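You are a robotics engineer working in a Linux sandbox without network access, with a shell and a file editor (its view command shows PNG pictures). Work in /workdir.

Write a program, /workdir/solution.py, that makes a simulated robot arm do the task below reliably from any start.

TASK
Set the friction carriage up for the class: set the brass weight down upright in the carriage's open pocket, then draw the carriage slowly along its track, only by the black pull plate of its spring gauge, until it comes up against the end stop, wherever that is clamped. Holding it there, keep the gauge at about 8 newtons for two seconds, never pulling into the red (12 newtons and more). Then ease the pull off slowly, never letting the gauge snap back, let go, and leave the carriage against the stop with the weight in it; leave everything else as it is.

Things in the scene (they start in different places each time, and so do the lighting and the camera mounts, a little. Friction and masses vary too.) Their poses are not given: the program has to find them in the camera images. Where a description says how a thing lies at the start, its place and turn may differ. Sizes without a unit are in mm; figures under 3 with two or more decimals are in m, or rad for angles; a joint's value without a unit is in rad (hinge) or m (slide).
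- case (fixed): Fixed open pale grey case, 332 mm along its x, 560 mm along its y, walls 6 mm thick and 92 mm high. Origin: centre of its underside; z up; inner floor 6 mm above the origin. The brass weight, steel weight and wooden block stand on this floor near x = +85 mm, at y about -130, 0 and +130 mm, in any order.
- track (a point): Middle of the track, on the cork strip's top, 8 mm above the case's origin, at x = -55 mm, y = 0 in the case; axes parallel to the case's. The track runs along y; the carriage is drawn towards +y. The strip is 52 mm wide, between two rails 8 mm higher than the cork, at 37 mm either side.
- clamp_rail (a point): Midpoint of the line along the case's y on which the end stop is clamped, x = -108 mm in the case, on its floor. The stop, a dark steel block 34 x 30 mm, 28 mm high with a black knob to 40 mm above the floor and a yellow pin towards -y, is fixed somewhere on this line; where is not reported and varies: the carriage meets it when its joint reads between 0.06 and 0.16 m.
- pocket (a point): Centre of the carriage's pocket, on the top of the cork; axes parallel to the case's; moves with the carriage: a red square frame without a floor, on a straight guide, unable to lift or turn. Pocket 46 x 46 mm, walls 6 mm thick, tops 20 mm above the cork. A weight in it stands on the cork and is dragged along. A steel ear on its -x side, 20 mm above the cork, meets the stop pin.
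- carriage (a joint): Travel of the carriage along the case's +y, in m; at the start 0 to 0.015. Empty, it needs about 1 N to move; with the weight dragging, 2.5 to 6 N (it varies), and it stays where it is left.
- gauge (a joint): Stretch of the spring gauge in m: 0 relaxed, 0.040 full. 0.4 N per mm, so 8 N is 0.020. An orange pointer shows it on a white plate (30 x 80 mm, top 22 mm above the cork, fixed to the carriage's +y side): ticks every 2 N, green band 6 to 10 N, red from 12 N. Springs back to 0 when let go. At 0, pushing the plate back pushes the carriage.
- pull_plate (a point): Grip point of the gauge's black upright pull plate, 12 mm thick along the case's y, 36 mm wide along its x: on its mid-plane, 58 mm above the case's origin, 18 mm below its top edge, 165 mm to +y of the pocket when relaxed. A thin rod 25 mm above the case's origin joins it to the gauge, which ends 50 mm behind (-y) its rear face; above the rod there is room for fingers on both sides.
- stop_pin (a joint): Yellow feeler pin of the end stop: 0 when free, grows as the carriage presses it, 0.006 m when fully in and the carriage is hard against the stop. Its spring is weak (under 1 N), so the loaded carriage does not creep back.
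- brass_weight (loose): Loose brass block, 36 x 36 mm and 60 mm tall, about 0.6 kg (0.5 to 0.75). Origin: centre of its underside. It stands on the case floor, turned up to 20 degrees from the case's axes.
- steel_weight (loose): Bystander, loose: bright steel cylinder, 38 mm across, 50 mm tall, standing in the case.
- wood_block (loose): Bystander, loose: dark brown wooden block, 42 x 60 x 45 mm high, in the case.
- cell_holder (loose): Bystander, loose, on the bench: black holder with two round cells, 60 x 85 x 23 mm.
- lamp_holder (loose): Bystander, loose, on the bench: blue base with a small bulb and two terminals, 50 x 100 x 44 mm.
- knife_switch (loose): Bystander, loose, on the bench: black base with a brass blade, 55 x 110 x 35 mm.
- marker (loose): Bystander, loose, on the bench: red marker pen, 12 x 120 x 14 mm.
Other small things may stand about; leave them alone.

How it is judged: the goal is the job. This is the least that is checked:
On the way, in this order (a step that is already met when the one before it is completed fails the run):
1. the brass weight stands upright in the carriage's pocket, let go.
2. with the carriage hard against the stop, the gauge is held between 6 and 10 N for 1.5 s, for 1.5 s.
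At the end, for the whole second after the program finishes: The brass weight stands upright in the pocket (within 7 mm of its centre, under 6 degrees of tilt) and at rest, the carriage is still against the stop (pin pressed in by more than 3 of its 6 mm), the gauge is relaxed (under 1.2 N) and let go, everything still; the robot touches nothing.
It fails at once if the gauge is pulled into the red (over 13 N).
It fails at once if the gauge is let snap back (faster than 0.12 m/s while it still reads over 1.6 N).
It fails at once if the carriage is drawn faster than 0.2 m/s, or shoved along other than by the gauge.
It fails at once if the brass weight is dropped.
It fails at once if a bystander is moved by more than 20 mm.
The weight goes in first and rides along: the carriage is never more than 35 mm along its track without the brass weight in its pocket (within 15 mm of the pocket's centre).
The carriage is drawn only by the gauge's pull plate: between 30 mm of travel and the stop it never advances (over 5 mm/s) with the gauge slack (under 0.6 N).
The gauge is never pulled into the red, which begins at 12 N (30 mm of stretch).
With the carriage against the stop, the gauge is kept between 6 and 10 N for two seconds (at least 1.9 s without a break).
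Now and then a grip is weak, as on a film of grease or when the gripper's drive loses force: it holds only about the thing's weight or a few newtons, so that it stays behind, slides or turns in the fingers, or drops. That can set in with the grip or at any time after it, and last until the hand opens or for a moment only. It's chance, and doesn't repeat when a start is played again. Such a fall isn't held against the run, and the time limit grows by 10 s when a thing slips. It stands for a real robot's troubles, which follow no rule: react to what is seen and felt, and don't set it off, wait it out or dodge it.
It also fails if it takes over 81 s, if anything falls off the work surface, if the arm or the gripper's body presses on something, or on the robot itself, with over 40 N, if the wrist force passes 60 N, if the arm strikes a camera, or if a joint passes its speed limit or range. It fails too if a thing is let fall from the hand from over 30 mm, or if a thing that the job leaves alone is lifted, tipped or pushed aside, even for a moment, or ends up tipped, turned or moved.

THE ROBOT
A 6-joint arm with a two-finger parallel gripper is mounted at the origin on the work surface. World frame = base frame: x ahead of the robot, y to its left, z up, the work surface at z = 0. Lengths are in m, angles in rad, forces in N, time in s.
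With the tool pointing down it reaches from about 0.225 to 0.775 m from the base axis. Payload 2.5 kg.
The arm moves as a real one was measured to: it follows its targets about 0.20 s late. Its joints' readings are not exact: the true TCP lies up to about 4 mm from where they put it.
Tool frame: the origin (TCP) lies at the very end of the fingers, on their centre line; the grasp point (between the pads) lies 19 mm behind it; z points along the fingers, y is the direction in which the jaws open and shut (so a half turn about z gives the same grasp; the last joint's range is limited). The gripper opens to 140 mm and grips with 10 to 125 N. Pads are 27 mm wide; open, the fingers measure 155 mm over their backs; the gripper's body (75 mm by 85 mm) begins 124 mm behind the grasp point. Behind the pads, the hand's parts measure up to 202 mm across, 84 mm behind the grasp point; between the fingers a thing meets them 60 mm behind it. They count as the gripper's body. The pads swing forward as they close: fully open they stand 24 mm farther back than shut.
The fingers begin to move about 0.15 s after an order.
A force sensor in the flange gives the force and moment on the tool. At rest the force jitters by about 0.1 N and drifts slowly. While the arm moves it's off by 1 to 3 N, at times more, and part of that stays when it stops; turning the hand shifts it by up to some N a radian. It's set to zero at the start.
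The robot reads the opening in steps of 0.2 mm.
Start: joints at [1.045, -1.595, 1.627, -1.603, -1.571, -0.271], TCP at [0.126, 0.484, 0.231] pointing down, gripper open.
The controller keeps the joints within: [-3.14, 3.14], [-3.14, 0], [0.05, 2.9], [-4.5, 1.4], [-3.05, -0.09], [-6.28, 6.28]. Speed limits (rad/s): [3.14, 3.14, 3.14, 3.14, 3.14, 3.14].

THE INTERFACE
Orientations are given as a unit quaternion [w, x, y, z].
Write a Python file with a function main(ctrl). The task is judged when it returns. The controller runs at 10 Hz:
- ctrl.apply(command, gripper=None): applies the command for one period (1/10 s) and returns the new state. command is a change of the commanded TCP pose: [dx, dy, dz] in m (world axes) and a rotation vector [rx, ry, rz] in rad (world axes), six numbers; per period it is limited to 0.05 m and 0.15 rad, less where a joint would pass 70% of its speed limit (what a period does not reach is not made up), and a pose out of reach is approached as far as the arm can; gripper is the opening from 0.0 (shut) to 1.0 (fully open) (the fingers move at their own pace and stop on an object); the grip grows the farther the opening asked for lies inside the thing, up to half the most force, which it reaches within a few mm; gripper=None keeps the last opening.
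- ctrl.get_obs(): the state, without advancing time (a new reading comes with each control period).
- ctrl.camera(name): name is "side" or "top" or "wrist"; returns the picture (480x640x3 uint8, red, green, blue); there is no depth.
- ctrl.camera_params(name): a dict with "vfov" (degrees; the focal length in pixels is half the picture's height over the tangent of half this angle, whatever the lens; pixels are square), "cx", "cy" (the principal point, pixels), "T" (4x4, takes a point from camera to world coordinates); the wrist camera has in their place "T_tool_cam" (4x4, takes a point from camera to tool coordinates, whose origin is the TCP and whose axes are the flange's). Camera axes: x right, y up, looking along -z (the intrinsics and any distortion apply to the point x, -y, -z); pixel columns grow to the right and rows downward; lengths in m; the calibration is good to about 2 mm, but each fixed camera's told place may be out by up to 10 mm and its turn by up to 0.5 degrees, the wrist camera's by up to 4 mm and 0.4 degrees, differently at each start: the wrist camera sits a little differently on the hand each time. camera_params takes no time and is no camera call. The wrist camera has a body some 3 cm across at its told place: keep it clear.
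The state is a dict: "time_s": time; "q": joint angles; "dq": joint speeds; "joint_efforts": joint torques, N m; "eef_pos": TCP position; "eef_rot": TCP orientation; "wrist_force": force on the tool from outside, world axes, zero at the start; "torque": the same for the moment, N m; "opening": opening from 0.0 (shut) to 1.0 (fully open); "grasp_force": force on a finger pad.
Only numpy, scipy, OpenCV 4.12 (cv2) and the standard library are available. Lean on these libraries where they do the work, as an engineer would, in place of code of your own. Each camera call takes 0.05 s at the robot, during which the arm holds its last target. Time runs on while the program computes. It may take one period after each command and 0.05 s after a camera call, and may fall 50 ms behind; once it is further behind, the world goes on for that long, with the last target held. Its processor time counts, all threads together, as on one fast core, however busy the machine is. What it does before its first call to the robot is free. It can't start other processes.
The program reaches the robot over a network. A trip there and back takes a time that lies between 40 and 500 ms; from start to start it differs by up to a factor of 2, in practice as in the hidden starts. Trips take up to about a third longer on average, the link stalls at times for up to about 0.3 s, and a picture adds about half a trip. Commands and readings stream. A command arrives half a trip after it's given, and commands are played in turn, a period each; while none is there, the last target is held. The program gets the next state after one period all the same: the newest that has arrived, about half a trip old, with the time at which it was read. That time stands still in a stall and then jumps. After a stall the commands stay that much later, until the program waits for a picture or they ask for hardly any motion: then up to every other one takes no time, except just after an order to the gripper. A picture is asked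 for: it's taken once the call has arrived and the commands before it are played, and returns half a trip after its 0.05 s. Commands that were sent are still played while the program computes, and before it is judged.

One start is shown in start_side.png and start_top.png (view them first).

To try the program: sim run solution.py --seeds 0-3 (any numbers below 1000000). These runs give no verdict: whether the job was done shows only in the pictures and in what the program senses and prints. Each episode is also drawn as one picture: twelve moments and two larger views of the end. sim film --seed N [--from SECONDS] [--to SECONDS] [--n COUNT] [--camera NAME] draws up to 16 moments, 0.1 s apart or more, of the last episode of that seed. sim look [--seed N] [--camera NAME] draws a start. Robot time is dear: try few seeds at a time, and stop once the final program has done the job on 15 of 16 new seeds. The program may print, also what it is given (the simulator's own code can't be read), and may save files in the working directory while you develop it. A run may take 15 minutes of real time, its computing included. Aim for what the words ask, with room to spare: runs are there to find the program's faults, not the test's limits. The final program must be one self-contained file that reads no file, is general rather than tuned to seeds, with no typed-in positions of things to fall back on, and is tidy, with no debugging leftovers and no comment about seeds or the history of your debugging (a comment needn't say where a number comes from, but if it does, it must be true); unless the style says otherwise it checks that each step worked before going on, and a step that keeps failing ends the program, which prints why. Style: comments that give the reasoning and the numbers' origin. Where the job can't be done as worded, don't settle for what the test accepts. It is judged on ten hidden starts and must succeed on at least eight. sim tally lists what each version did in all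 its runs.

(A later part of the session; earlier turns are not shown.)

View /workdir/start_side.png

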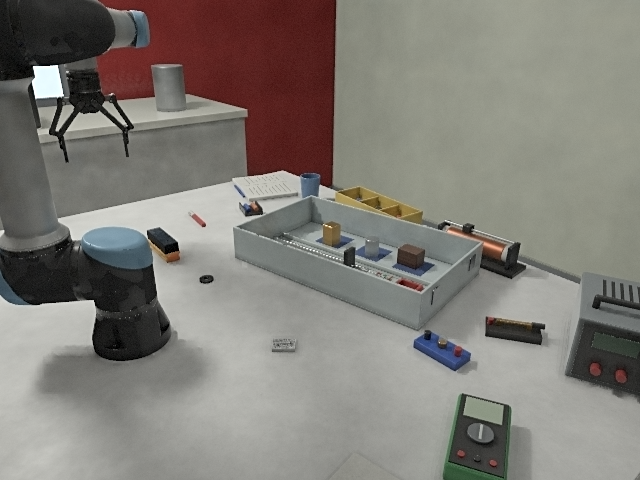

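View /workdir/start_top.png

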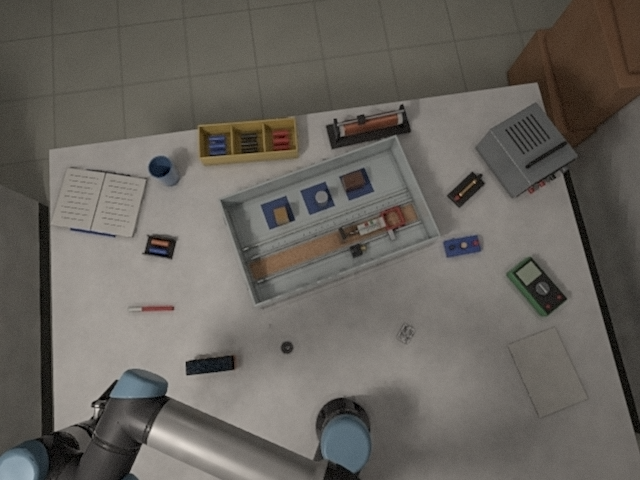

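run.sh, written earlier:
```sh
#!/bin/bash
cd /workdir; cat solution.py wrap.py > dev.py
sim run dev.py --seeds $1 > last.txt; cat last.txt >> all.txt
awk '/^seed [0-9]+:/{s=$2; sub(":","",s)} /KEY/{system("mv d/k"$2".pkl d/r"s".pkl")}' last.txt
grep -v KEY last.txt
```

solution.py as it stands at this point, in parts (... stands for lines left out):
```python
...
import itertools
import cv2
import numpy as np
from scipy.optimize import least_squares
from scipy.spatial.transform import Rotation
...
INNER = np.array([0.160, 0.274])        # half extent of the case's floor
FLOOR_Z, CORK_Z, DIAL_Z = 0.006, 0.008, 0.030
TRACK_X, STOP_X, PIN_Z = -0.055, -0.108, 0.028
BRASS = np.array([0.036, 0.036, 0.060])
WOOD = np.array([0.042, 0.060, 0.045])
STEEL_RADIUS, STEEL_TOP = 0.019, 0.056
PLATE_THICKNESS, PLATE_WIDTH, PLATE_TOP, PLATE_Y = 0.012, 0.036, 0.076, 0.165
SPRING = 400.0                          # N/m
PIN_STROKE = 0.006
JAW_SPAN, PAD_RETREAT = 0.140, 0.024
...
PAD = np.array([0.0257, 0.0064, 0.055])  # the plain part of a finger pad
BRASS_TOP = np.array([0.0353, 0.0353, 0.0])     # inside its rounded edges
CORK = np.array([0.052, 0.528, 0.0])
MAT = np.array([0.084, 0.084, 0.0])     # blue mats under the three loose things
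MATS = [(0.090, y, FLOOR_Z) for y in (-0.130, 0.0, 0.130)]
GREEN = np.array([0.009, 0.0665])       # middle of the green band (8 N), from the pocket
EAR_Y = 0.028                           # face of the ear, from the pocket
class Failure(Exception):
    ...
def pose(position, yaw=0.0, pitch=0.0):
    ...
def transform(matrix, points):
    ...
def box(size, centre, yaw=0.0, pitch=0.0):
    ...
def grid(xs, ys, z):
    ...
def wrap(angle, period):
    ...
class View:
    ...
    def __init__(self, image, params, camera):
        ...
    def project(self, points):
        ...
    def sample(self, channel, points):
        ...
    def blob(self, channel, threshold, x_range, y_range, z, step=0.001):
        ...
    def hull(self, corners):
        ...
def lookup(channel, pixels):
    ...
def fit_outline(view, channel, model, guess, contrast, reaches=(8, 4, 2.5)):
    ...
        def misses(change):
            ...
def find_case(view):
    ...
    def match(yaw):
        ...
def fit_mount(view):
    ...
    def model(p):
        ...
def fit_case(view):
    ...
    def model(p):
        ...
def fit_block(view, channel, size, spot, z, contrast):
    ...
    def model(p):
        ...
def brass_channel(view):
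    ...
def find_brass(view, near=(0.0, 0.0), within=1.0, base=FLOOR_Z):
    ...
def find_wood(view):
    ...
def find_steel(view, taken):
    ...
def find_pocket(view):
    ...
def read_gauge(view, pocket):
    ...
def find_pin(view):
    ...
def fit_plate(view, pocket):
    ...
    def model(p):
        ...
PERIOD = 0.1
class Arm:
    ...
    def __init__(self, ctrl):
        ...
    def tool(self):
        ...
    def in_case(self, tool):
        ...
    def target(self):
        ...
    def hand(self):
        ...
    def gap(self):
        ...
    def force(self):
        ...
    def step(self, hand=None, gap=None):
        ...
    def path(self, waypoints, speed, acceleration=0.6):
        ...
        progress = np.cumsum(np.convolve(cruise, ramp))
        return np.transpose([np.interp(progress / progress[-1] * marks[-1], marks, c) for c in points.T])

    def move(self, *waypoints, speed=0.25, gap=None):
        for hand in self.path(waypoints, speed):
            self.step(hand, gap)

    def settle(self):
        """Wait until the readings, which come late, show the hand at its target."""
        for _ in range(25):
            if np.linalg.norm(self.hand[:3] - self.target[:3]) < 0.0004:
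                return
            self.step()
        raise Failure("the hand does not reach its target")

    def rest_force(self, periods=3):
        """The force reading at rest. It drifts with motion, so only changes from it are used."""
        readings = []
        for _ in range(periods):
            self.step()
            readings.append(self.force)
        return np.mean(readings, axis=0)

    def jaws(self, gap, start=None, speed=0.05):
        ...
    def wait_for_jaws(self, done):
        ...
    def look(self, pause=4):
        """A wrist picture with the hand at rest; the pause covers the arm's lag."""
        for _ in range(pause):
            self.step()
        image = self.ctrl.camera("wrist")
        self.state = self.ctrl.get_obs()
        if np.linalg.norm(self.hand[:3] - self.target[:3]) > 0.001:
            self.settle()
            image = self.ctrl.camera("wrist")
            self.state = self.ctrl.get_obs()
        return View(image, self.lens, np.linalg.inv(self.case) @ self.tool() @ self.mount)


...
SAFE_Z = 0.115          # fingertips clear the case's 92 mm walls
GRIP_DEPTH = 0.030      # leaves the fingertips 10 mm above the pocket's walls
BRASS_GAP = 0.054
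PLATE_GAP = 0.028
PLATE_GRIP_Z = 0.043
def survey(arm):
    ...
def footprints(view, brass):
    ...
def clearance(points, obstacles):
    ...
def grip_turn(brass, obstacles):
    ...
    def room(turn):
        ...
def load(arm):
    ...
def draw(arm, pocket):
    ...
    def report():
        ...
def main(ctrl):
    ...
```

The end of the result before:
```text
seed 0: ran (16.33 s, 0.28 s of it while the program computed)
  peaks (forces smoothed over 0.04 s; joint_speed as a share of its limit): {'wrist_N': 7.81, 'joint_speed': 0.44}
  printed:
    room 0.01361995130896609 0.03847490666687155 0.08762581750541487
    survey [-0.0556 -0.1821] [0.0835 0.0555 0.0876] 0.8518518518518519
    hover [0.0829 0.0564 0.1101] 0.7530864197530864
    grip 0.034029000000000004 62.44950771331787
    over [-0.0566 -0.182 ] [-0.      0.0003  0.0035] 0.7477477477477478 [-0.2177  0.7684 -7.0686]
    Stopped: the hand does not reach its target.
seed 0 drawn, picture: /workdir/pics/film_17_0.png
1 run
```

```bash
cd /workdir; cat > lg.py <<'E'
import pickle,sys,numpy as np
np.set_printoptions(precision=2,suppress=True,linewidth=200)
d=pickle.load(open(f'd/r{sys.argv[1]}.pkl','rb')); C=d['case']; t0,t1=map(float,sys.argv[2:4])
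p=d['views'][0][3]['eef_pos'].copy()
for c,g,o in d['log']:
    p+=c[:3]
    if t0<=o['time_s']<=t1: print('%.2f'%o['time_s'],(p-C[:3,3])@C[:3,:3]*1e3,(o['eef_pos']-p)@C[:3,:3]*1e3,'F',o['wrist_force']@C[:3,:3],'g',g and round(g*140,1),round(o['opening']*140,1),round(o['grasp_force'],1))
E
python3 lg.py 0 7 17
```

```text
7.03 [82.85 56.42 36.03] [-0.02 -0.01  2.41] F [ -8.45 -11.07  -0.23] g None 53.9 0.0
7.13 [82.85 56.42 36.03] [-0.02 -0.01  0.87] F [ -9.09 -10.5    0.24] g None 53.9 0.0
7.23 [82.85 56.42 36.03] [-0.02  0.    0.32] F [ -8.73 -10.26   0.26] g None 53.9 0.0
7.33 [82.85 56.42 36.03] [-0.    0.03  0.08] F [ -8.82 -10.41   0.05] g None 53.9 0.0
7.43 [82.85 56.42 36.03] [-0.01  0.03  0.02] F [ -8.65 -10.51   0.27] g None 53.9 0.0
7.53 [82.85 56.42 36.03] [ 0.01 -0.01 -0.01] F [ -8.7  -10.46   0.17] g None 53.9 0.0
7.63 [82.85 56.42 36.03] [-0.01  0.01 -0.03] F [ -8.59 -10.56   0.33] g 47.9 53.9 0.0
7.73 [82.85 56.42 36.03] [0.02 0.   0.01] F [ -8.59 -10.37   0.36] g 42.0 53.9 0.0
7.83 [82.85 56.42 36.03] [ 0.02  0.01 -0.  ] F [ -8.77 -10.53   0.36] g 36.0 48.4 0.0
7.93 [82.85 56.42 36.03] [-0.01  0.02 -0.03] F [ -8.44 -10.4    0.08] g 30.0 42.4 0.0
8.03 [82.85 56.42 36.03] [ 0.02  0.02 -0.  ] F [ -8.75 -10.66   0.15] g None 36.4 0.0
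8.13 [82.85 56.42 36.03] [0.2  0.04 0.31] F [ -9.06 -10.46   1.38] g None 34.0 62.4
8.23 [82.85 56.42 40.03] [ 0.21  0.06 -3.71] F [ -8.86 -10.22   3.6 ] g None 34.0 62.6
8.33 [82.85 56.42 48.03] [  0.11   0.04 -11.63] F [ -7.13 -10.71  -2.75] g None 34.0 62.0
8.43 [82.85 56.42 56.03] [ -0.66   0.03 -18.52] F [ -9.1  -10.9   -7.97] g None 34.0 61.6
8.53 [82.85 56.42 64.03] [ -0.66   0.05 -21.79] F [ -8.78 -10.1   -7.89] g None 34.0 61.6
8.63 [82.85 56.42 72.03] [ -0.56   0.1  -23.  ] F [ -8.58 -11.14  -8.03] g None 34.0 61.6
8.73 [82.85 56.42 76.03] [ -0.5    0.04 -19.45] F [ -8.15 -10.3   -7.12] g None 34.0 61.6
8.83 [77.87 56.42 76.03] [  4.55   0.04 -11.78] F [ -8.94 -10.53  -7.15] g None 34.0 61.6
8.93 [67.91 56.42 76.03] [14.35  0.04 -5.81] F [ -8.87 -10.81  -6.54] g None 34.0 61.6
9.03 [52.97 56.42 76.03] [26.69 -0.02 -2.77] F [ -7.82 -11.04  -6.4 ] g None 34.0 61.6
9.13 [33.05 56.42 76.03] [40.24 -0.04 -1.52] F [ -7.44 -10.61  -6.72] g None 34.0 61.6
9.23 [13.13 56.42 76.03] [49.25 -0.06 -0.98] F [ -7.69 -10.51  -7.34] g None 34.0 61.6
9.33 [ 9.98 39.75 76.03] [36.97 16.63 -0.61] F [ -7.54 -10.48  -7.47] g None 34.0 61.6
9.43 [ 9.98 19.96 76.03] [19.7  35.62 -0.44] F [-10.23  -8.38  -6.52] g None 34.0 61.6
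9.53 [ 9.98  0.18 76.03] [ 8.22 47.73 -0.38] F [-9.62 -8.89 -7.35] g None 34.0 61.6
9.63 [  9.98 -19.61  76.03] [ 3.05 53.18 -0.49] F [-8.68 -9.7  -6.89] g None 34.0 61.6
9.73 [  9.98 -39.4   76.03] [ 1.11 55.32 -0.57] F [-8.98 -9.87 -7.24] g None 34.0 61.6
9.83 [  9.98 -59.19  76.03] [ 0.41 56.12 -0.59] F [-8.84 -9.76 -6.83] g None 34.0 61.6
9.93 [  9.98 -78.98  76.03] [ 0.1  56.46 -0.67] F [-9.65 -9.72 -7.63] g None 34.0 61.6
10.03 [  9.98 -98.77  76.03] [ 0.03 56.61 -0.68] F [-8.83 -8.72 -7.89] g None 34.0 61.6
10.13 [   9.98 -118.56   76.03] [-0.02 56.71 -0.68] F [-8.34 -9.53 -8.06] g None 34.0 61.6
10.23 [   9.98 -138.34   76.03] [ 0.02 56.75 -0.65] F [-9.76 -9.31 -6.91] g None 34.0 61.6
10.33 [   9.98 -158.13   76.03] [-0.02 56.8  -0.67] F [-8.49 -9.71 -7.59] g None 34.0 61.6
10.43 [   9.98 -177.92   76.03] [ 0.04 56.85 -0.66] F [-8.55 -9.46 -7.15] g None 34.0 61.6
10.53 [  -5.78 -182.05   76.03] [15.8  41.21 -0.66] F [-8.46 -9.69 -6.79] g None 34.0 61.6
10.63 [ -25.7  -182.05   76.03] [34.91 22.09 -0.65] F [ -6.13 -11.94  -6.88] g None 34.0 61.7
10.73 [ -40.64 -182.05   76.03] [42.19  9.38 -0.73] F [ -6.94 -11.36  -7.31] g None 34.0 61.7
10.83 [ -50.6  -182.05   76.03] [38.19  3.47 -0.6 ] F [ -8.68 -10.62  -7.33] g None 34.0 61.7
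10.93 [ -55.58 -182.05   76.03] [27.98  1.22 -0.48] F [ -8.94 -10.35  -7.58] g None 34.0 61.7
11.03 [ -55.58 -182.05   76.03] [15.36  0.46 -0.37] F [ -9.41 -10.04  -6.9 ] g None 34.0 61.7
11.13 [ -55.58 -182.05   76.03] [ 6.67  0.28 -0.44] F [ -9.71 -10.07  -7.03] g None 34.0 61.7
11.23 [ -55.58 -182.05   76.03] [ 2.35  0.23 -0.5 ] F [-9.33 -9.26 -7.18] g None 34.0 61.7
11.33 [ -55.58 -182.05   76.03] [ 0.63  0.22 -0.5 ] F [-9.24 -9.73 -7.34] g None 34.0 61.7
11.63 [ -56.06 -182.04   72.27] [0.05 0.28 3.11] F [-8.92 -9.7  -6.93] g None 34.0 61.7
11.73 [ -56.54 -182.02   68.52] [0.55 0.23 6.71] F [-8.39 -9.57 -6.74] g None 34.0 61.7
11.83 [ -56.6  -182.02   64.74] [0.41 0.21 8.83] F [-8.8  -9.69 -6.94] g None 34.0 61.7
11.93 [ -56.6  -182.02   60.95] [0.05 0.24 9.69] F [-8.2  -9.6  -6.75] g None 34.0 61.7
12.03 [ -56.6  -182.02   57.17] [-0.24  0.25 10.02] F [ -8.78 -10.    -7.17] g None 34.0 61.7
12.13 [ -56.6  -182.02   53.38] [-0.35  0.24 10.17] F [-8.89 -9.64 -7.07] g None 34.0 61.7
12.23 [ -56.6  -182.02   49.6 ] [-0.4   0.26 10.19] F [-8.96 -9.35 -6.62] g None 34.0 61.7
12.33 [ -56.6  -182.02   45.81] [-0.4   0.23 10.23] F [-8.85 -9.18 -6.35] g None 34.0 61.7
12.43 [ -56.6  -182.02   42.03] [-0.43  0.25 10.23] F [-9.11 -9.35 -6.82] g None 34.0 61.7
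12.53 [ -56.6  -182.02   42.03] [-0.46  0.22  6.42] F [-8.94 -8.91 -6.65] g None 34.0 61.7
12.63 [ -56.6  -182.02   42.03] [-0.47  0.29  2.85] F [-9.23 -9.4  -6.88] g None 34.0 61.6
12.73 [ -56.6  -182.02   42.03] [-0.5   0.31  0.75] F [-9.12 -9.61 -7.1 ] g None 34.0 61.6
12.83 [ -56.6  -182.02   42.03] [-0.52  0.31 -0.13] F [-8.74 -9.45 -6.75] g None 34.0 61.6
12.93 [ -56.6  -182.02   42.03] [-0.5   0.27 -0.42] F [-8.93 -9.44 -6.86] g None 34.0 61.6
13.03 [ -56.6  -182.02   42.03] [-0.47  0.27 -0.52] F [-8.71 -9.51 -6.71] g None 34.0 61.6
13.13 [ -56.6  -182.02   42.03] [-0.48  0.27 -0.55] F [-8.82 -9.47 -6.53] g None 34.0 61.6
13.23 [ -56.6  -182.02   42.03] [-0.47  0.28 -0.58] F [-8.67 -9.45 -6.8 ] g None 34.0 61.6
13.33 [ -56.6  -182.02   42.03] [-0.48  0.25 -0.58] F [-8.82 -9.51 -6.92] g None 34.0 61.6
13.43 [ -56.6  -182.02   42.03] [-0.45  0.29 -0.59] F [-8.91 -9.5  -6.65] g None 34.0 61.6
13.53 [ -56.6  -182.02   42.03] [-0.45  0.27 -0.56] F [-8.58 -9.5  -6.85] g None 34.0 61.6
13.63 [ -56.6  -182.02   42.03] [-0.48  0.29 -0.61] F [-8.71 -9.49 -6.62] g None 34.0 61.6
13.73 [ -56.6  -182.02   42.03] [-0.48  0.27 -0.61] F [-8.57 -9.44 -6.58] g None 34.0 61.6
13.83 [ -56.6  -182.02   42.03] [-0.46  0.32 -0.6 ] F [-8.92 -9.6  -6.78] g None 34.0 61.6
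13.93 [ -56.6  -182.02   42.03] [-0.47  0.29 -0.58] F [-8.67 -9.28 -6.52] g None 34.0 61.6
14.03 [ -56.6  -182.02   42.03] [-0.47  0.29 -0.6 ] F [-8.81 -9.43 -6.62] g None 34.0 61.6
14.13 [ -56.6  -182.02   42.03] [-0.47  0.28 -0.58] F [-8.59 -9.52 -6.82] g None 34.0 61.6
14.23 [ -56.6  -182.02   42.03] [-0.48  0.27 -0.58] F [-8.68 -9.67 -6.57] g None 34.0 61.6
14.33 [ -56.6  -182.02   42.03] [-0.47  0.26 -0.59] F [-8.69 -9.52 -6.81] g None 34.0 61.6
14.43 [ -56.6  -182.02   42.03] [-0.47  0.25 -0.6 ] F [-8.6  -9.85 -7.09] g None 34.0 61.6
14.53 [ -56.6  -182.02   42.03] [-0.49  0.26 -0.61] F [-8.48 -9.5  -6.58] g None 34.0 61.6
14.63 [ -56.6  -182.02   42.03] [-0.48  0.3  -0.59] F [-8.75 -9.79 -6.77] g None 34.0 61.6
14.73 [ -56.6  -182.02   42.03] [-0.47  0.28 -0.59] F [-8.6  -9.51 -6.66] g None 34.0 61.6
14.83 [ -56.6  -182.02   42.03] [-0.47  0.27 -0.6 ] F [-8.94 -9.67 -6.79] g None 34.0 61.6
14.93 [ -56.6  -182.02   42.03] [-0.46  0.3  -0.6 ] F [-8.72 -9.58 -6.83] g None 34.0 61.6
```

```bash
cd /workdir; python3 - <<'E'
s=open('p2.py').read()
a=s.index("    def settle"); b=s.index("    def rest_force")
s=s[:a]+'''    def at_rest(self):
        """The arm gives about 1 mm per 12 N, so under load it rests a little off its target."""
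        return (np.linalg.norm(self.hand[:3] - self.target[:3]) < 0.003
                and np.max(abs(self.state["dq"])) < 0.012)

    def settle(self):
        """Wait until the readings, which come late, show the hand resting at its target."""
        for _ in range(25):
            if self.at_rest():
                return
            self.step()
        raise Failure("the hand does not reach its target")

'''+s[b:]
s=s.replace("        if np.linalg.norm(self.hand[:3] - self.target[:3]) > 0.001:","        if not self.at_rest():")
open('p2.py','w').write(s)
E
cat p1.py p2.py > solution.py; ./run.sh 0;  python3 lg.py 0 12.5 60
```

```text
seed 0: ran (30.93 s, 0.17 s of it while the program computed)
  peaks (forces smoothed over 0.04 s; joint_speed as a share of its limit): {'wrist_N': 10.96, 'joint_speed': 0.44}
  printed:
    room 0.013643628927374422 0.03845660838709254 0.06429457685501294
    survey [-0.0556 -0.1821] [0.0838 0.0556 1.6351] 0.8679245283018868
    hover [0.0829 0.0565 0.1069] 0.7530864197530864
    grip 0.034029000000000004 62.33941197395325
    over [-0.0566 -0.182 ] [-0.0001  0.0002  1.5723] 0.7657657657657657 [-0.0823  0.9238 -7.3148]
    touch -0.0003299264616950584 -0.001199999999999965
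    plate [-0.056  -0.1813] 0.16573442699180427 0.7285714285714285 -0.03199999999999992 (array([-0.056 , -0.181 ,  1.5665]), 0.7790697674418605) -0.21802963443907003
    gauge 21.7167 0.04928167344307227 [-0.0563 -0.1815] 0.12101123595505597 [ 0.08   -0.2382  0.8938] 0.011144000000000001 29.2715522646904
    gauge 27.2833 2.8760739479994224 [-0.0562 -0.062 ] 0.003005555555555487 [-0.238  -3.678   0.9228] 0.011144000000000001 29.288195371627808
    Stopped: the gauge's green band is not to be seen.
seed 0 drawn, picture: /workdir/pics/film_18_0.png
1 run
12.52 [ -56.59 -181.95   42.03] [-0.45  0.28  6.42] F [-8.72 -9.2  -7.12] g None 34.0 61.6
12.62 [ -56.59 -181.95   42.03] [-0.49  0.25  2.86] F [-8.89 -9.46 -6.99] g None 34.0 61.6
12.72 [ -56.59 -181.95   42.03] [-0.51  0.31  0.75] F [-9.01 -9.49 -7.41] g None 34.0 61.6
12.82 [ -56.59 -181.95   42.03] [-0.5   0.31 -0.09] F [-8.78 -9.45 -7.16] g None 34.0 61.6
12.92 [ -56.59 -181.95   42.03] [-0.47  0.32 -0.41] F [-8.82 -9.61 -6.93] g None 34.0 61.6
13.02 [ -56.59 -181.95   42.03] [-0.47  0.28 -0.53] F [-8.49 -9.43 -6.78] g None 34.0 61.6
13.12 [ -56.59 -181.95   42.03] [-0.5   0.28 -0.59] F [-8.61 -9.56 -6.83] g None 34.0 61.6
13.22 [ -56.59 -181.95   42.03] [-0.47  0.28 -0.58] F [-8.74 -9.54 -6.71] g None 34.0 61.6
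13.32 [ -56.59 -181.95   41.63] [-0.48  0.31 -0.22] F [-8.46 -9.7  -6.81] g None 34.0 61.6
13.42 [ -56.59 -181.95   41.23] [-0.46  0.28  0.19] F [-8.79 -9.51 -6.73] g None 34.0 61.6
13.52 [ -56.59 -181.95   40.83] [-0.47  0.29  0.4 ] F [-8.86 -9.29 -6.54] g None 34.0 61.6
13.62 [ -56.59 -181.95   40.43] [-0.48  0.29  0.49] F [-8.77 -9.46 -6.78] g None 34.0 61.6
13.72 [ -56.59 -181.95   40.03] [-0.47  0.3   0.52] F [-8.89 -9.6  -6.88] g None 34.0 61.6
13.82 [ -56.59 -181.95   39.63] [-0.45  0.26  0.56] F [-8.56 -9.66 -6.83] g None 34.0 61.6
13.92 [ -56.59 -181.95   39.23] [-0.49  0.27  0.55] F [-9.08 -9.6  -6.82] g None 34.0 61.6
14.02 [ -56.59 -181.95   38.83] [-0.45  0.3   0.58] F [-8.95 -9.49 -6.6 ] g None 34.0 61.6
14.12 [ -56.59 -181.95   38.43] [-0.48  0.3   0.54] F [-8.75 -9.7  -6.63] g None 34.0 61.6
14.22 [ -56.59 -181.95   38.03] [-0.46  0.3   0.55] F [-9.   -9.61 -6.68] g None 34.0 61.6
14.32 [ -56.59 -181.95   37.63] [-0.47  0.28  0.54] F [-9.19 -9.44 -6.59] g None 34.0 61.6
14.42 [ -56.59 -181.95   37.23] [-0.43  0.26  0.59] F [-9.52 -8.96 -4.35] g None 34.0 61.9
14.52 [ -56.59 -181.95   36.83] [-0.31  0.24  0.84] F [-11.3   -8.27   1.64] g None 34.0 62.5
14.62 [ -56.59 -181.95   37.7 ] [-0.16  0.1  -0.09] F [-12.63  -7.6    7.43] g None 34.0 63.0
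14.72 [ -56.59 -181.95   37.7 ] [-0.01  0.06 -0.13] F [-13.41  -7.23  10.4 ] g None 34.0 63.3
14.82 [ -56.59 -181.95   37.7 ] [-0.05  0.05 -0.06] F [-11.92  -8.06   5.19] g None 34.0 63.0
14.92 [ -56.59 -181.95   37.7 ] [-0.07  0.08 -0.03] F [-10.65  -8.62   2.66] g None 34.0 62.7
15.02 [ -56.59 -181.95   37.7 ] [-0.1   0.09 -0.05] F [-10.64  -8.81   1.8 ] g None 34.0 62.6
15.12 [ -56.59 -181.95   37.7 ] [-0.1   0.1  -0.04] F [-10.23  -8.85   1.36] g 39.0 34.0 62.5
15.22 [ -56.59 -181.95   37.7 ] [-0.13  0.1  -0.04] F [-10.18  -8.8    1.26] g 44.0 34.0 62.5
15.32 [ -56.59 -181.95   37.7 ] [-0.09  0.08 -0.11] F [-8.7  -9.77  0.23] g 49.0 38.8 0.0
15.42 [ -56.59 -181.95   37.7 ] [0.02 0.02 0.  ] F [-9.27 -9.84  0.11] g 54.0 43.8 0.0
15.52 [ -56.59 -181.95   37.7 ] [0.01 0.01 0.  ] F [-9.   -9.95  0.17] g None 48.8 0.0
15.62 [ -56.59 -181.95   41.85] [ 0.    0.01 -4.17] F [-8.78 -9.77  0.28] g None 53.7 0.0
15.72 [ -56.59 -181.95   50.17] [ -0.07   0.04 -12.31] F [-8.68 -9.52 -0.09] g None 53.9 0.0
15.82 [ -56.59 -181.95   62.63] [ -0.09   0.   -22.68] F [-8.98 -9.65 -0.44] g None 53.9 0.0
15.92 [ -56.59 -181.95   75.1 ] [ -0.11   0.07 -29.88] F [-8.7  -9.27 -1.09] g None 53.9 0.0
16.02 [ -56.59 -181.95   87.56] [  0.03  -0.02 -33.45] F [-9.07 -9.85 -0.48] g None 53.9 0.0
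16.12 [ -56.59 -181.95   95.87] [  0.12  -0.04 -30.75] F [-8.63 -9.52 -0.13] g None 53.9 0.0
16.22 [ -56.59 -181.95  100.03] [  0.22  -0.13 -23.17] F [-8.87 -9.75  0.12] g None 53.9 0.0
16.32 [ -56.59 -177.23  100.03] [  0.29  -4.89 -12.89] F [-9.   -9.52  0.34] g 28.0 53.9 0.0
16.42 [ -56.59 -167.8   100.03] [  0.25 -13.98  -5.8 ] F [ -8.96 -10.51   0.34] g 28.0 53.9 0.0
16.52 [ -56.59 -153.66  100.03] [  0.18 -25.74  -2.23] F [-9.02 -9.93  0.3 ] g 28.0 44.0 0.0
16.62 [ -56.59 -134.8   100.03] [  0.14 -38.48  -0.85] F [ -9.03 -10.7   -0.07] g 28.0 28.1 0.0
16.72 [ -56.59 -111.23  100.03] [  0.19 -51.74  -0.35] F [-9.17 -9.78 -0.05] g 28.0 28.1 0.0
16.82 [-56.59 -87.66 100.03] [  0.29 -60.37  -0.16] F [ -8.69 -10.23   0.42] g 28.0 28.1 0.0
16.92 [-56.59 -64.09 100.03] [  0.49 -64.63  -0.04] F [ -8.82 -10.16  -0.38] g 28.0 28.1 0.0
17.02 [-56.59 -45.23 100.03] [  0.7  -61.63   0.04] F [-9.05 -9.84  0.45] g 28.0 28.1 0.0
17.12 [-56.59 -31.09 100.03] [  0.71 -53.07   0.01] F [-8.88 -9.12  0.81] g 28.0 28.1 0.0
17.22 [-56.59 -21.66 100.03] [  0.63 -41.57   0.01] F [-8.73 -9.52 -0.32] g 28.0 28.1 0.0
17.32 [-56.59 -16.95 100.03] [  0.5  -28.82   0.04] F [-9.07 -9.31 -0.04] g 28.0 28.1 0.0
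17.42 [-56.59 -16.95 100.03] [  0.31 -15.61   0.01] F [-9.19 -9.25 -0.68] g None 28.1 0.0
17.52 [-56.59 -16.95 100.03] [ 0.16 -6.95  0.01] F [-8.97 -8.8  -0.56] g None 28.1 0.0
17.62 [-56.59 -16.95 100.03] [ 0.07 -2.68 -0.  ] F [-8.97 -9.28 -0.36] g None 28.1 0.0
17.72 [-56.59 -16.95 100.03] [ 0.03 -0.98 -0.01] F [-9.54 -9.18 -0.17] g None 28.1 0.0
18.02 [-56.32 -15.85  95.39] [-0.22 -1.14  4.64] F [-9.28 -9.63 -0.14] g None 28.1 0.0
18.12 [-56.01 -14.59  86.  ] [-0.53 -2.31 13.77] F [-8.87 -9.53  0.38] g None 28.1 0.0
18.22 [-56.01 -14.59  76.45] [-0.31 -1.84 21.02] F [ -9.14 -10.29   0.62] g None 28.1 0.0
18.32 [-56.01 -14.59  66.9 ] [-0.06 -0.97 24.82] F [-8.77 -9.81  0.65] g None 28.1 0.0
18.42 [-56.01 -14.59  57.35] [ 0.07 -0.42 26.33] F [-9.29 -9.55  0.71] g None 28.1 0.0
18.52 [-56.01 -14.59  47.8 ] [ 0.15 -0.18 26.92] F [-9.13 -9.72  0.32] g None 28.1 0.0
18.62 [-56.01 -14.59  43.03] [ 0.19 -0.09 22.39] F [-9.44 -9.21  0.28] g None 28.1 0.0
18.72 [-56.01 -14.59  43.03] [ 0.08 -0.04 13.1 ] F [-9.01 -9.58  0.02] g None 28.1 0.0
18.82 [-56.01 -14.59  43.03] [-0.02  0.01  6.03] F [-9.2  -8.91 -0.16] g None 28.1 0.0
18.92 [-56.01 -14.59  43.03] [-0.05 -0.01  2.3 ] F [-8.6  -9.54 -0.09] g None 28.1 0.0
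19.02 [-56.01 -14.59  43.03] [-0.06  0.01  0.84] F [-8.69 -9.96  0.05] g None 28.1 0.0
19.12 [-56.01 -14.59  43.03] [ 0.   -0.    0.32] F [-8.63 -9.55  0.42] g None 28.1 0.0
19.22 [-56.01 -14.59  43.03] [ 0.  -0.   0.1] F [-8.72 -9.37  0.23] g None 28.1 0.0
19.32 [-56.01 -14.59  43.03] [0.03 0.01 0.05] F [-8.71 -9.53  0.11] g None 28.1 0.0
19.42 [-56.01 -14.59  43.03] [ 0.04 -0.    0.03] F [-8.72 -9.69  0.44] g None 28.1 0.0
19.52 [-56.01 -14.59  43.03] [ 0.04 -0.    0.03] F [-8.78 -9.52  0.39] g 23.4 28.1 0.0
19.62 [-56.01 -14.59  43.03] [ 0.    0.01 -0.01] F [-8.7  -9.53  0.35] g 18.7 28.1 0.0
19.72 [-56.01 -14.59  43.03] [ 0.02 -0.01 -0.  ] F [-8.84 -9.54  0.49] g 14.0 23.7 0.0
19.82 [-56.01 -14.59  43.03] [ 0.02 -0.01 -0.01] F [-8.79 -9.63  0.39] g 13.6 18.9 0.0
19.92 [-56.01 -14.59  43.03] [-0.   -0.02 -0.01] F [-8.67 -9.55  0.2 ] g 13.1 14.1 0.0
20.02 [-56.01 -14.59  43.03] [-0.    0.03 -0.01] F [-8.73 -9.56  0.17] g 12.7 13.5 0.1
20.12 [-56.01 -14.59  43.03] [-0.   -0.   -0.02] F [-9.   -9.7   0.42] g 12.2 13.1 0.1
20.22 [-56.01 -14.59  43.03] [ 0.03 -0.04  0.01] F [-8.8  -9.8   0.34] g 11.8 12.7 0.1
20.32 [-56.01 -14.59  43.03] [ 0.03 -0.05  0.01] F [-8.72 -9.95  0.46] g 11.3 12.3 0.2
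20.42 [-56.01 -14.59  43.03] [-0.01 -0.05 -0.02] F [-8.72 -9.92  0.26] g 10.9 11.9 3.3
20.52 [-56.01 -14.59  43.03] [ 0.03 -0.03 -0.02] F [-8.76 -9.97  0.44] g 10.4 11.7 9.7
20.62 [-56.01 -14.59  43.03] [ 0.03 -0.05  0.01] F [-8.79 -9.83  0.61] g 10.0 11.5 16.3
20.72 [-56.01 -14.59  43.03] [ 0.04 -0.04  0.03] F [-8.91 -9.87  1.05] g None 11.3 22.8
20.82 [-56.01 -14.59  43.03] [ 0.07 -0.05  0.06] F [-8.86 -9.83  1.18] g None 11.1 29.3
20.92 [-56.01 -14.59  43.03] [ 0.04 -0.02  0.04] F [-9.22 -9.71  1.17] g None 11.1 29.3
21.02 [-56.01 -14.59  43.03] [ 0.04 -0.03  0.05] F [-9.14 -9.83  1.25] g None 11.1 29.3
21.12 [-56.01 -14.59  43.03] [ 0.06 -0.    0.05] F [-9.14 -9.67  0.91] g None 11.1 29.3
21.22 [-56.01 -14.59  43.03] [ 0.05 -0.02  0.05] F [-8.68 -9.93  1.19] g None 11.1 29.3
21.32 [-56.01 -14.59  43.03] [ 0.08 -0.03  0.07] F [-8.99 -9.71  0.7 ] g None 11.1 29.3
21.42 [-56.01 -14.59  43.03] [ 0.07 -0.02  0.07] F [-9.09 -9.83  1.05] g None 11.1 29.3
21.52 [-56.01 -14.59  43.03] [ 0.04 -0.02  0.05] F [-8.91 -9.99  1.39] g None 11.1 29.3
21.82 [-56.01 -14.1   43.03] [ 0.05 -0.55  0.06] F [-8.92 -9.81  1.17] g None 11.1 29.3
21.92 [-56.01 -13.12  43.03] [ 0.05 -1.53  0.04] F [-9.03 -9.92  1.37] g None 11.1 29.3
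22.02 [-56.01 -11.64  43.03] [ 0.05 -2.75  0.04] F [ -8.88 -10.03   1.  ] g None 11.1 29.2
22.12 [-56.01  -9.67  43.03] [ 0.02 -4.06  0.02] F [ -8.85 -10.48   1.  ] g None 11.1 29.2
22.22 [-56.01  -7.21  43.03] [ 0.06 -5.49  0.07] F [ -8.96 -10.82   0.82] g None 11.1 29.2
22.32 [-56.01  -4.26  43.03] [ 0.05 -6.92  0.04] F [ -9.07 -10.48   0.98] g None 11.1 29.2
22.42 [-56.01  -1.31  43.03] [ 0.05 -7.85  0.05] F [ -9.17 -10.79   0.79] g None 11.1 29.2
22.52 [-56.01   1.64  43.03] [ 0.05 -8.32  0.05] F [ -9.22 -11.12   0.73] g None 11.1 29.2
22.62 [-56.01   4.59  43.03] [ 0.06 -8.62  0.04] F [ -9.36 -12.84   0.45] g None 11.1 29.2
22.72 [-56.01   7.54  43.03] [ 0.05 -8.8   0.02] F [ -8.83 -13.53   0.14] g None 11.1 29.2
22.82 [-56.01  10.49  43.03] [ 0.08 -8.87  0.05] F [ -8.83 -12.42   0.08] g None 11.1 29.2
22.92 [-56.01  13.44  43.03] [ 0.09 -8.81  0.06] F [ -9.1  -12.88   0.65] g None 11.1 29.3
23.02 [-56.01  16.39  43.03] [ 0.08 -8.83  0.04] F [ -9.27 -13.2    0.61] g None 11.1 29.2
23.12 [-56.01  19.34  43.03] [ 0.08 -8.83  0.03] F [ -9.02 -13.07   0.32] g None 11.1 29.2
23.22 [-56.01  22.29  43.03] [ 0.04 -8.83  0.02] F [ -9.26 -12.76   0.42] g None 11.1 29.2
23.32 [-56.01  25.25  43.03] [ 0.06 -8.85  0.03] F [ -8.89 -12.88   0.32] g None 11.1 29.2
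23.42 [-56.01  28.2   43.03] [ 0.08 -8.86  0.05] F [ -9.05 -12.88   0.44] g None 11.1 29.2
23.52 [-56.01  31.15  43.03] [ 0.06 -8.81  0.03] F [ -9.18 -12.61   0.37] g None 11.1 29.2
23.62 [-56.01  34.1   43.03] [ 0.04 -8.81  0.02] F [ -8.96 -13.27   0.1 ] g None 11.1 29.2
23.72 [-56.01  37.05  43.03] [ 0.06 -8.84  0.01] F [ -9.23 -13.1    0.68] g None 11.1 29.2
23.82 [-56.01  40.    43.03] [ 0.06 -8.84  0.01] F [ -8.66 -13.09   0.27] g None 11.1 29.2
23.92 [-56.01  42.95  43.03] [ 0.1  -8.81  0.04] F [ -8.79 -13.22   0.2 ] g None 11.1 29.2
24.02 [-56.01  45.9   43.03] [ 0.09 -8.81  0.04] F [ -9.11 -12.85   0.07] g None 11.1 29.2
24.12 [-56.01  48.85  43.03] [ 0.1  -8.86  0.06] F [ -8.8  -12.74   0.63] g None 11.1 29.2
24.22 [-56.01  51.8   43.03] [ 0.12 -8.82  0.07] F [ -8.55 -12.85   0.94] g None 11.1 29.2
24.32 [-56.01  54.75  43.03] [ 0.08 -8.82  0.06] F [ -9.02 -13.2    0.73] g None 11.1 29.2
24.42 [-56.01  57.71  43.03] [ 0.09 -8.83  0.05] F [ -8.93 -13.22   0.9 ] g None 11.1 29.2
24.52 [-56.01  60.66  43.03] [ 0.09 -8.85  0.04] F [ -9.17 -13.25   0.83] g None 11.1 29.2
24.62 [-56.01  63.61  43.03] [ 0.08 -8.83  0.03] F [ -8.82 -12.61   0.7 ] g None 11.1 29.2
24.72 [-56.01  66.56  43.03] [ 0.1  -8.84  0.03] F [ -9.46 -13.31   0.47] g None 11.1 29.2
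24.82 [-56.01  69.51  43.03] [ 0.09 -8.84  0.04] F [ -9.18 -13.12   0.45] g None 11.1 29.2
24.92 [-56.01  72.46  43.03] [ 0.1  -8.83  0.03] F [ -8.91 -13.06   0.61] g None 11.1 29.2
25.02 [-56.01  75.41  43.03] [ 0.1  -8.82  0.07] F [ -8.81 -13.18   0.75] g None 11.1 29.3
25.12 [-56.01  78.36  43.03] [ 0.07 -8.82  0.01] F [ -8.86 -13.32   0.64] g None 11.1 29.3
25.22 [-56.01  81.31  43.03] [ 0.09 -8.81  0.04] F [ -8.72 -13.27   1.07] g None 11.1 29.3
25.32 [-56.01  84.26  43.03] [ 0.07 -8.81  0.06] F [ -8.96 -13.08   0.94] g None 11.1 29.3
25.42 [-56.01  87.21  43.03] [ 0.1  -8.82  0.04] F [ -8.65 -12.79   0.95] g None 11.1 29.3
25.52 [-56.01  90.17  43.03] [ 0.1  -8.81  0.04] F [ -8.81 -13.13   0.76] g None 11.1 29.3
25.62 [-56.01  93.12  43.03] [ 0.11 -8.82  0.06] F [ -8.55 -13.19   0.88] g None 11.1 29.3
25.72 [-56.01  96.07  43.03] [ 0.1  -8.84  0.05] F [ -9.46 -12.85   1.17] g None 11.1 29.3
25.82 [-56.01  99.02  43.03] [ 0.15 -8.84  0.07] F [ -9.19 -13.23   1.07] g None 11.1 29.3
25.92 [-56.01 101.97  43.03] [ 0.13 -8.85  0.08] F [ -8.79 -12.91   0.94] g None 11.1 29.3
26.02 [-56.01 104.92  43.03] [ 0.09 -8.84  0.03] F [ -8.95 -13.06   1.39] g None 11.1 29.3
26.12 [-56.01 107.38  43.03] [ 0.13 -8.36  0.07] F [ -8.69 -13.33   1.3 ] g None 11.1 29.3
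26.22 [-56.01 109.35  43.03] [ 0.11 -7.36  0.05] F [ -9.24 -13.04   0.72] g None 11.1 29.3
26.32 [-56.01 110.82  43.03] [ 0.12 -6.14  0.05] F [ -8.95 -13.23   1.  ] g None 11.1 29.3
26.42 [-56.01 111.81  43.03] [ 0.12 -4.79  0.08] F [ -8.77 -13.26   1.24] g None 11.1 29.3
26.52 [-56.01 112.3   43.03] [ 0.09 -3.39  0.07] F [ -9.1  -12.76   1.29] g None 11.1 29.3
26.62 [-56.01 112.3   43.03] [ 0.11 -1.98  0.06] F [ -9.02 -13.02   1.09] g None 11.1 29.3
26.72 [-56.01 112.3   43.03] [ 0.12 -1.07  0.07] F [ -8.83 -12.97   1.12] g None 11.1 29.3
26.82 [-56.01 112.3   43.03] [ 0.14 -0.64  0.08] F [ -8.67 -13.2    1.25] g None 11.1 29.3
26.92 [-56.01 112.3   43.03] [ 0.12 -0.47  0.07] F [ -8.79 -13.26   1.17] g None 11.1 29.3
27.38 [-56.01 112.78  43.03] [ 0.13 -0.85  0.08] F [ -8.96 -13.13   1.21] g None 11.1 29.3
27.48 [-56.01 113.75  43.03] [ 0.13 -1.82  0.07] F [ -8.94 -13.23   1.26] g None 11.1 29.3
27.58 [-56.01 115.21  43.03] [ 0.16 -3.02  0.11] F [ -8.73 -13.32   1.28] g None 11.1 29.3
27.68 [-56.01 116.66  43.03] [ 0.13 -3.86  0.06] F [ -8.91 -13.59   0.8 ] g None 11.1 29.3
27.78 [-56.01 118.11  43.03] [ 0.11 -4.3   0.08] F [ -9.08 -13.14   1.39] g None 11.1 29.3
27.88 [-56.01 119.57  43.03] [ 0.17 -4.46  0.07] F [ -9.08 -13.36   1.1 ] g None 11.1 29.3
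27.98 [-56.01 121.02  43.03] [ 0.14 -4.56  0.08] F [ -9.24 -13.88   1.29] g None 11.1 29.3
28.08 [-56.01 122.48  43.03] [ 0.12 -4.61  0.06] F [ -8.54 -13.63   1.36] g None 11.1 29.3
28.18 [-56.01 123.93  43.03] [ 0.12 -4.63  0.07] F [ -8.96 -13.87   1.18] g None 11.1 29.3
28.28 [-56.01 125.39  43.03] [ 0.11 -4.69  0.01] F [ -9.42 -14.3    1.57] g None 11.1 29.3
28.38 [-56.01 126.84  43.03] [ 0.11 -4.71  0.05] F [ -8.76 -14.89   1.49] g None 11.1 29.3
28.48 [-56.01 128.29  43.03] [ 0.14 -4.82  0.08] F [ -8.99 -15.53   1.42] g None 11.1 29.3
28.58 [-56.01 129.75  43.03] [ 0.1  -4.86  0.01] F [ -8.72 -15.87   0.99] g None 11.1 29.3
28.68 [-56.01 131.2   43.03] [ 0.12 -4.95  0.01] F [ -9.04 -16.24   1.33] g None 11.1 29.3
28.78 [-56.01 132.66  43.03] [ 0.12 -5.01  0.05] F [ -9.29 -16.9    1.54] g None 11.1 29.2
28.88 [-56.01 133.63  43.03] [ 0.11 -4.59  0.01] F [ -9.38 -17.82   1.42] g None 11.1 29.2
28.98 [-56.01 134.11  43.03] [ 0.12 -3.73  0.01] F [ -9.06 -18.05   1.28] g None 11.1 29.2
29.08 [-56.01 134.11  43.03] [ 0.09 -2.59 -0.01] F [ -9.3  -18.57   1.47] g None 11.1 29.2
29.18 [-56.01 134.11  43.03] [ 0.11 -1.77 -0.03] F [ -9.52 -19.01   1.26] g None 11.1 29.2
29.28 [-56.01 134.11  43.03] [ 0.11 -1.38 -0.02] F [ -9.22 -19.33   1.05] g None 11.1 29.2
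29.38 [-56.01 134.11  43.03] [ 0.1  -1.26 -0.04] F [ -9.13 -19.34   1.13] g None 11.1 29.2
```

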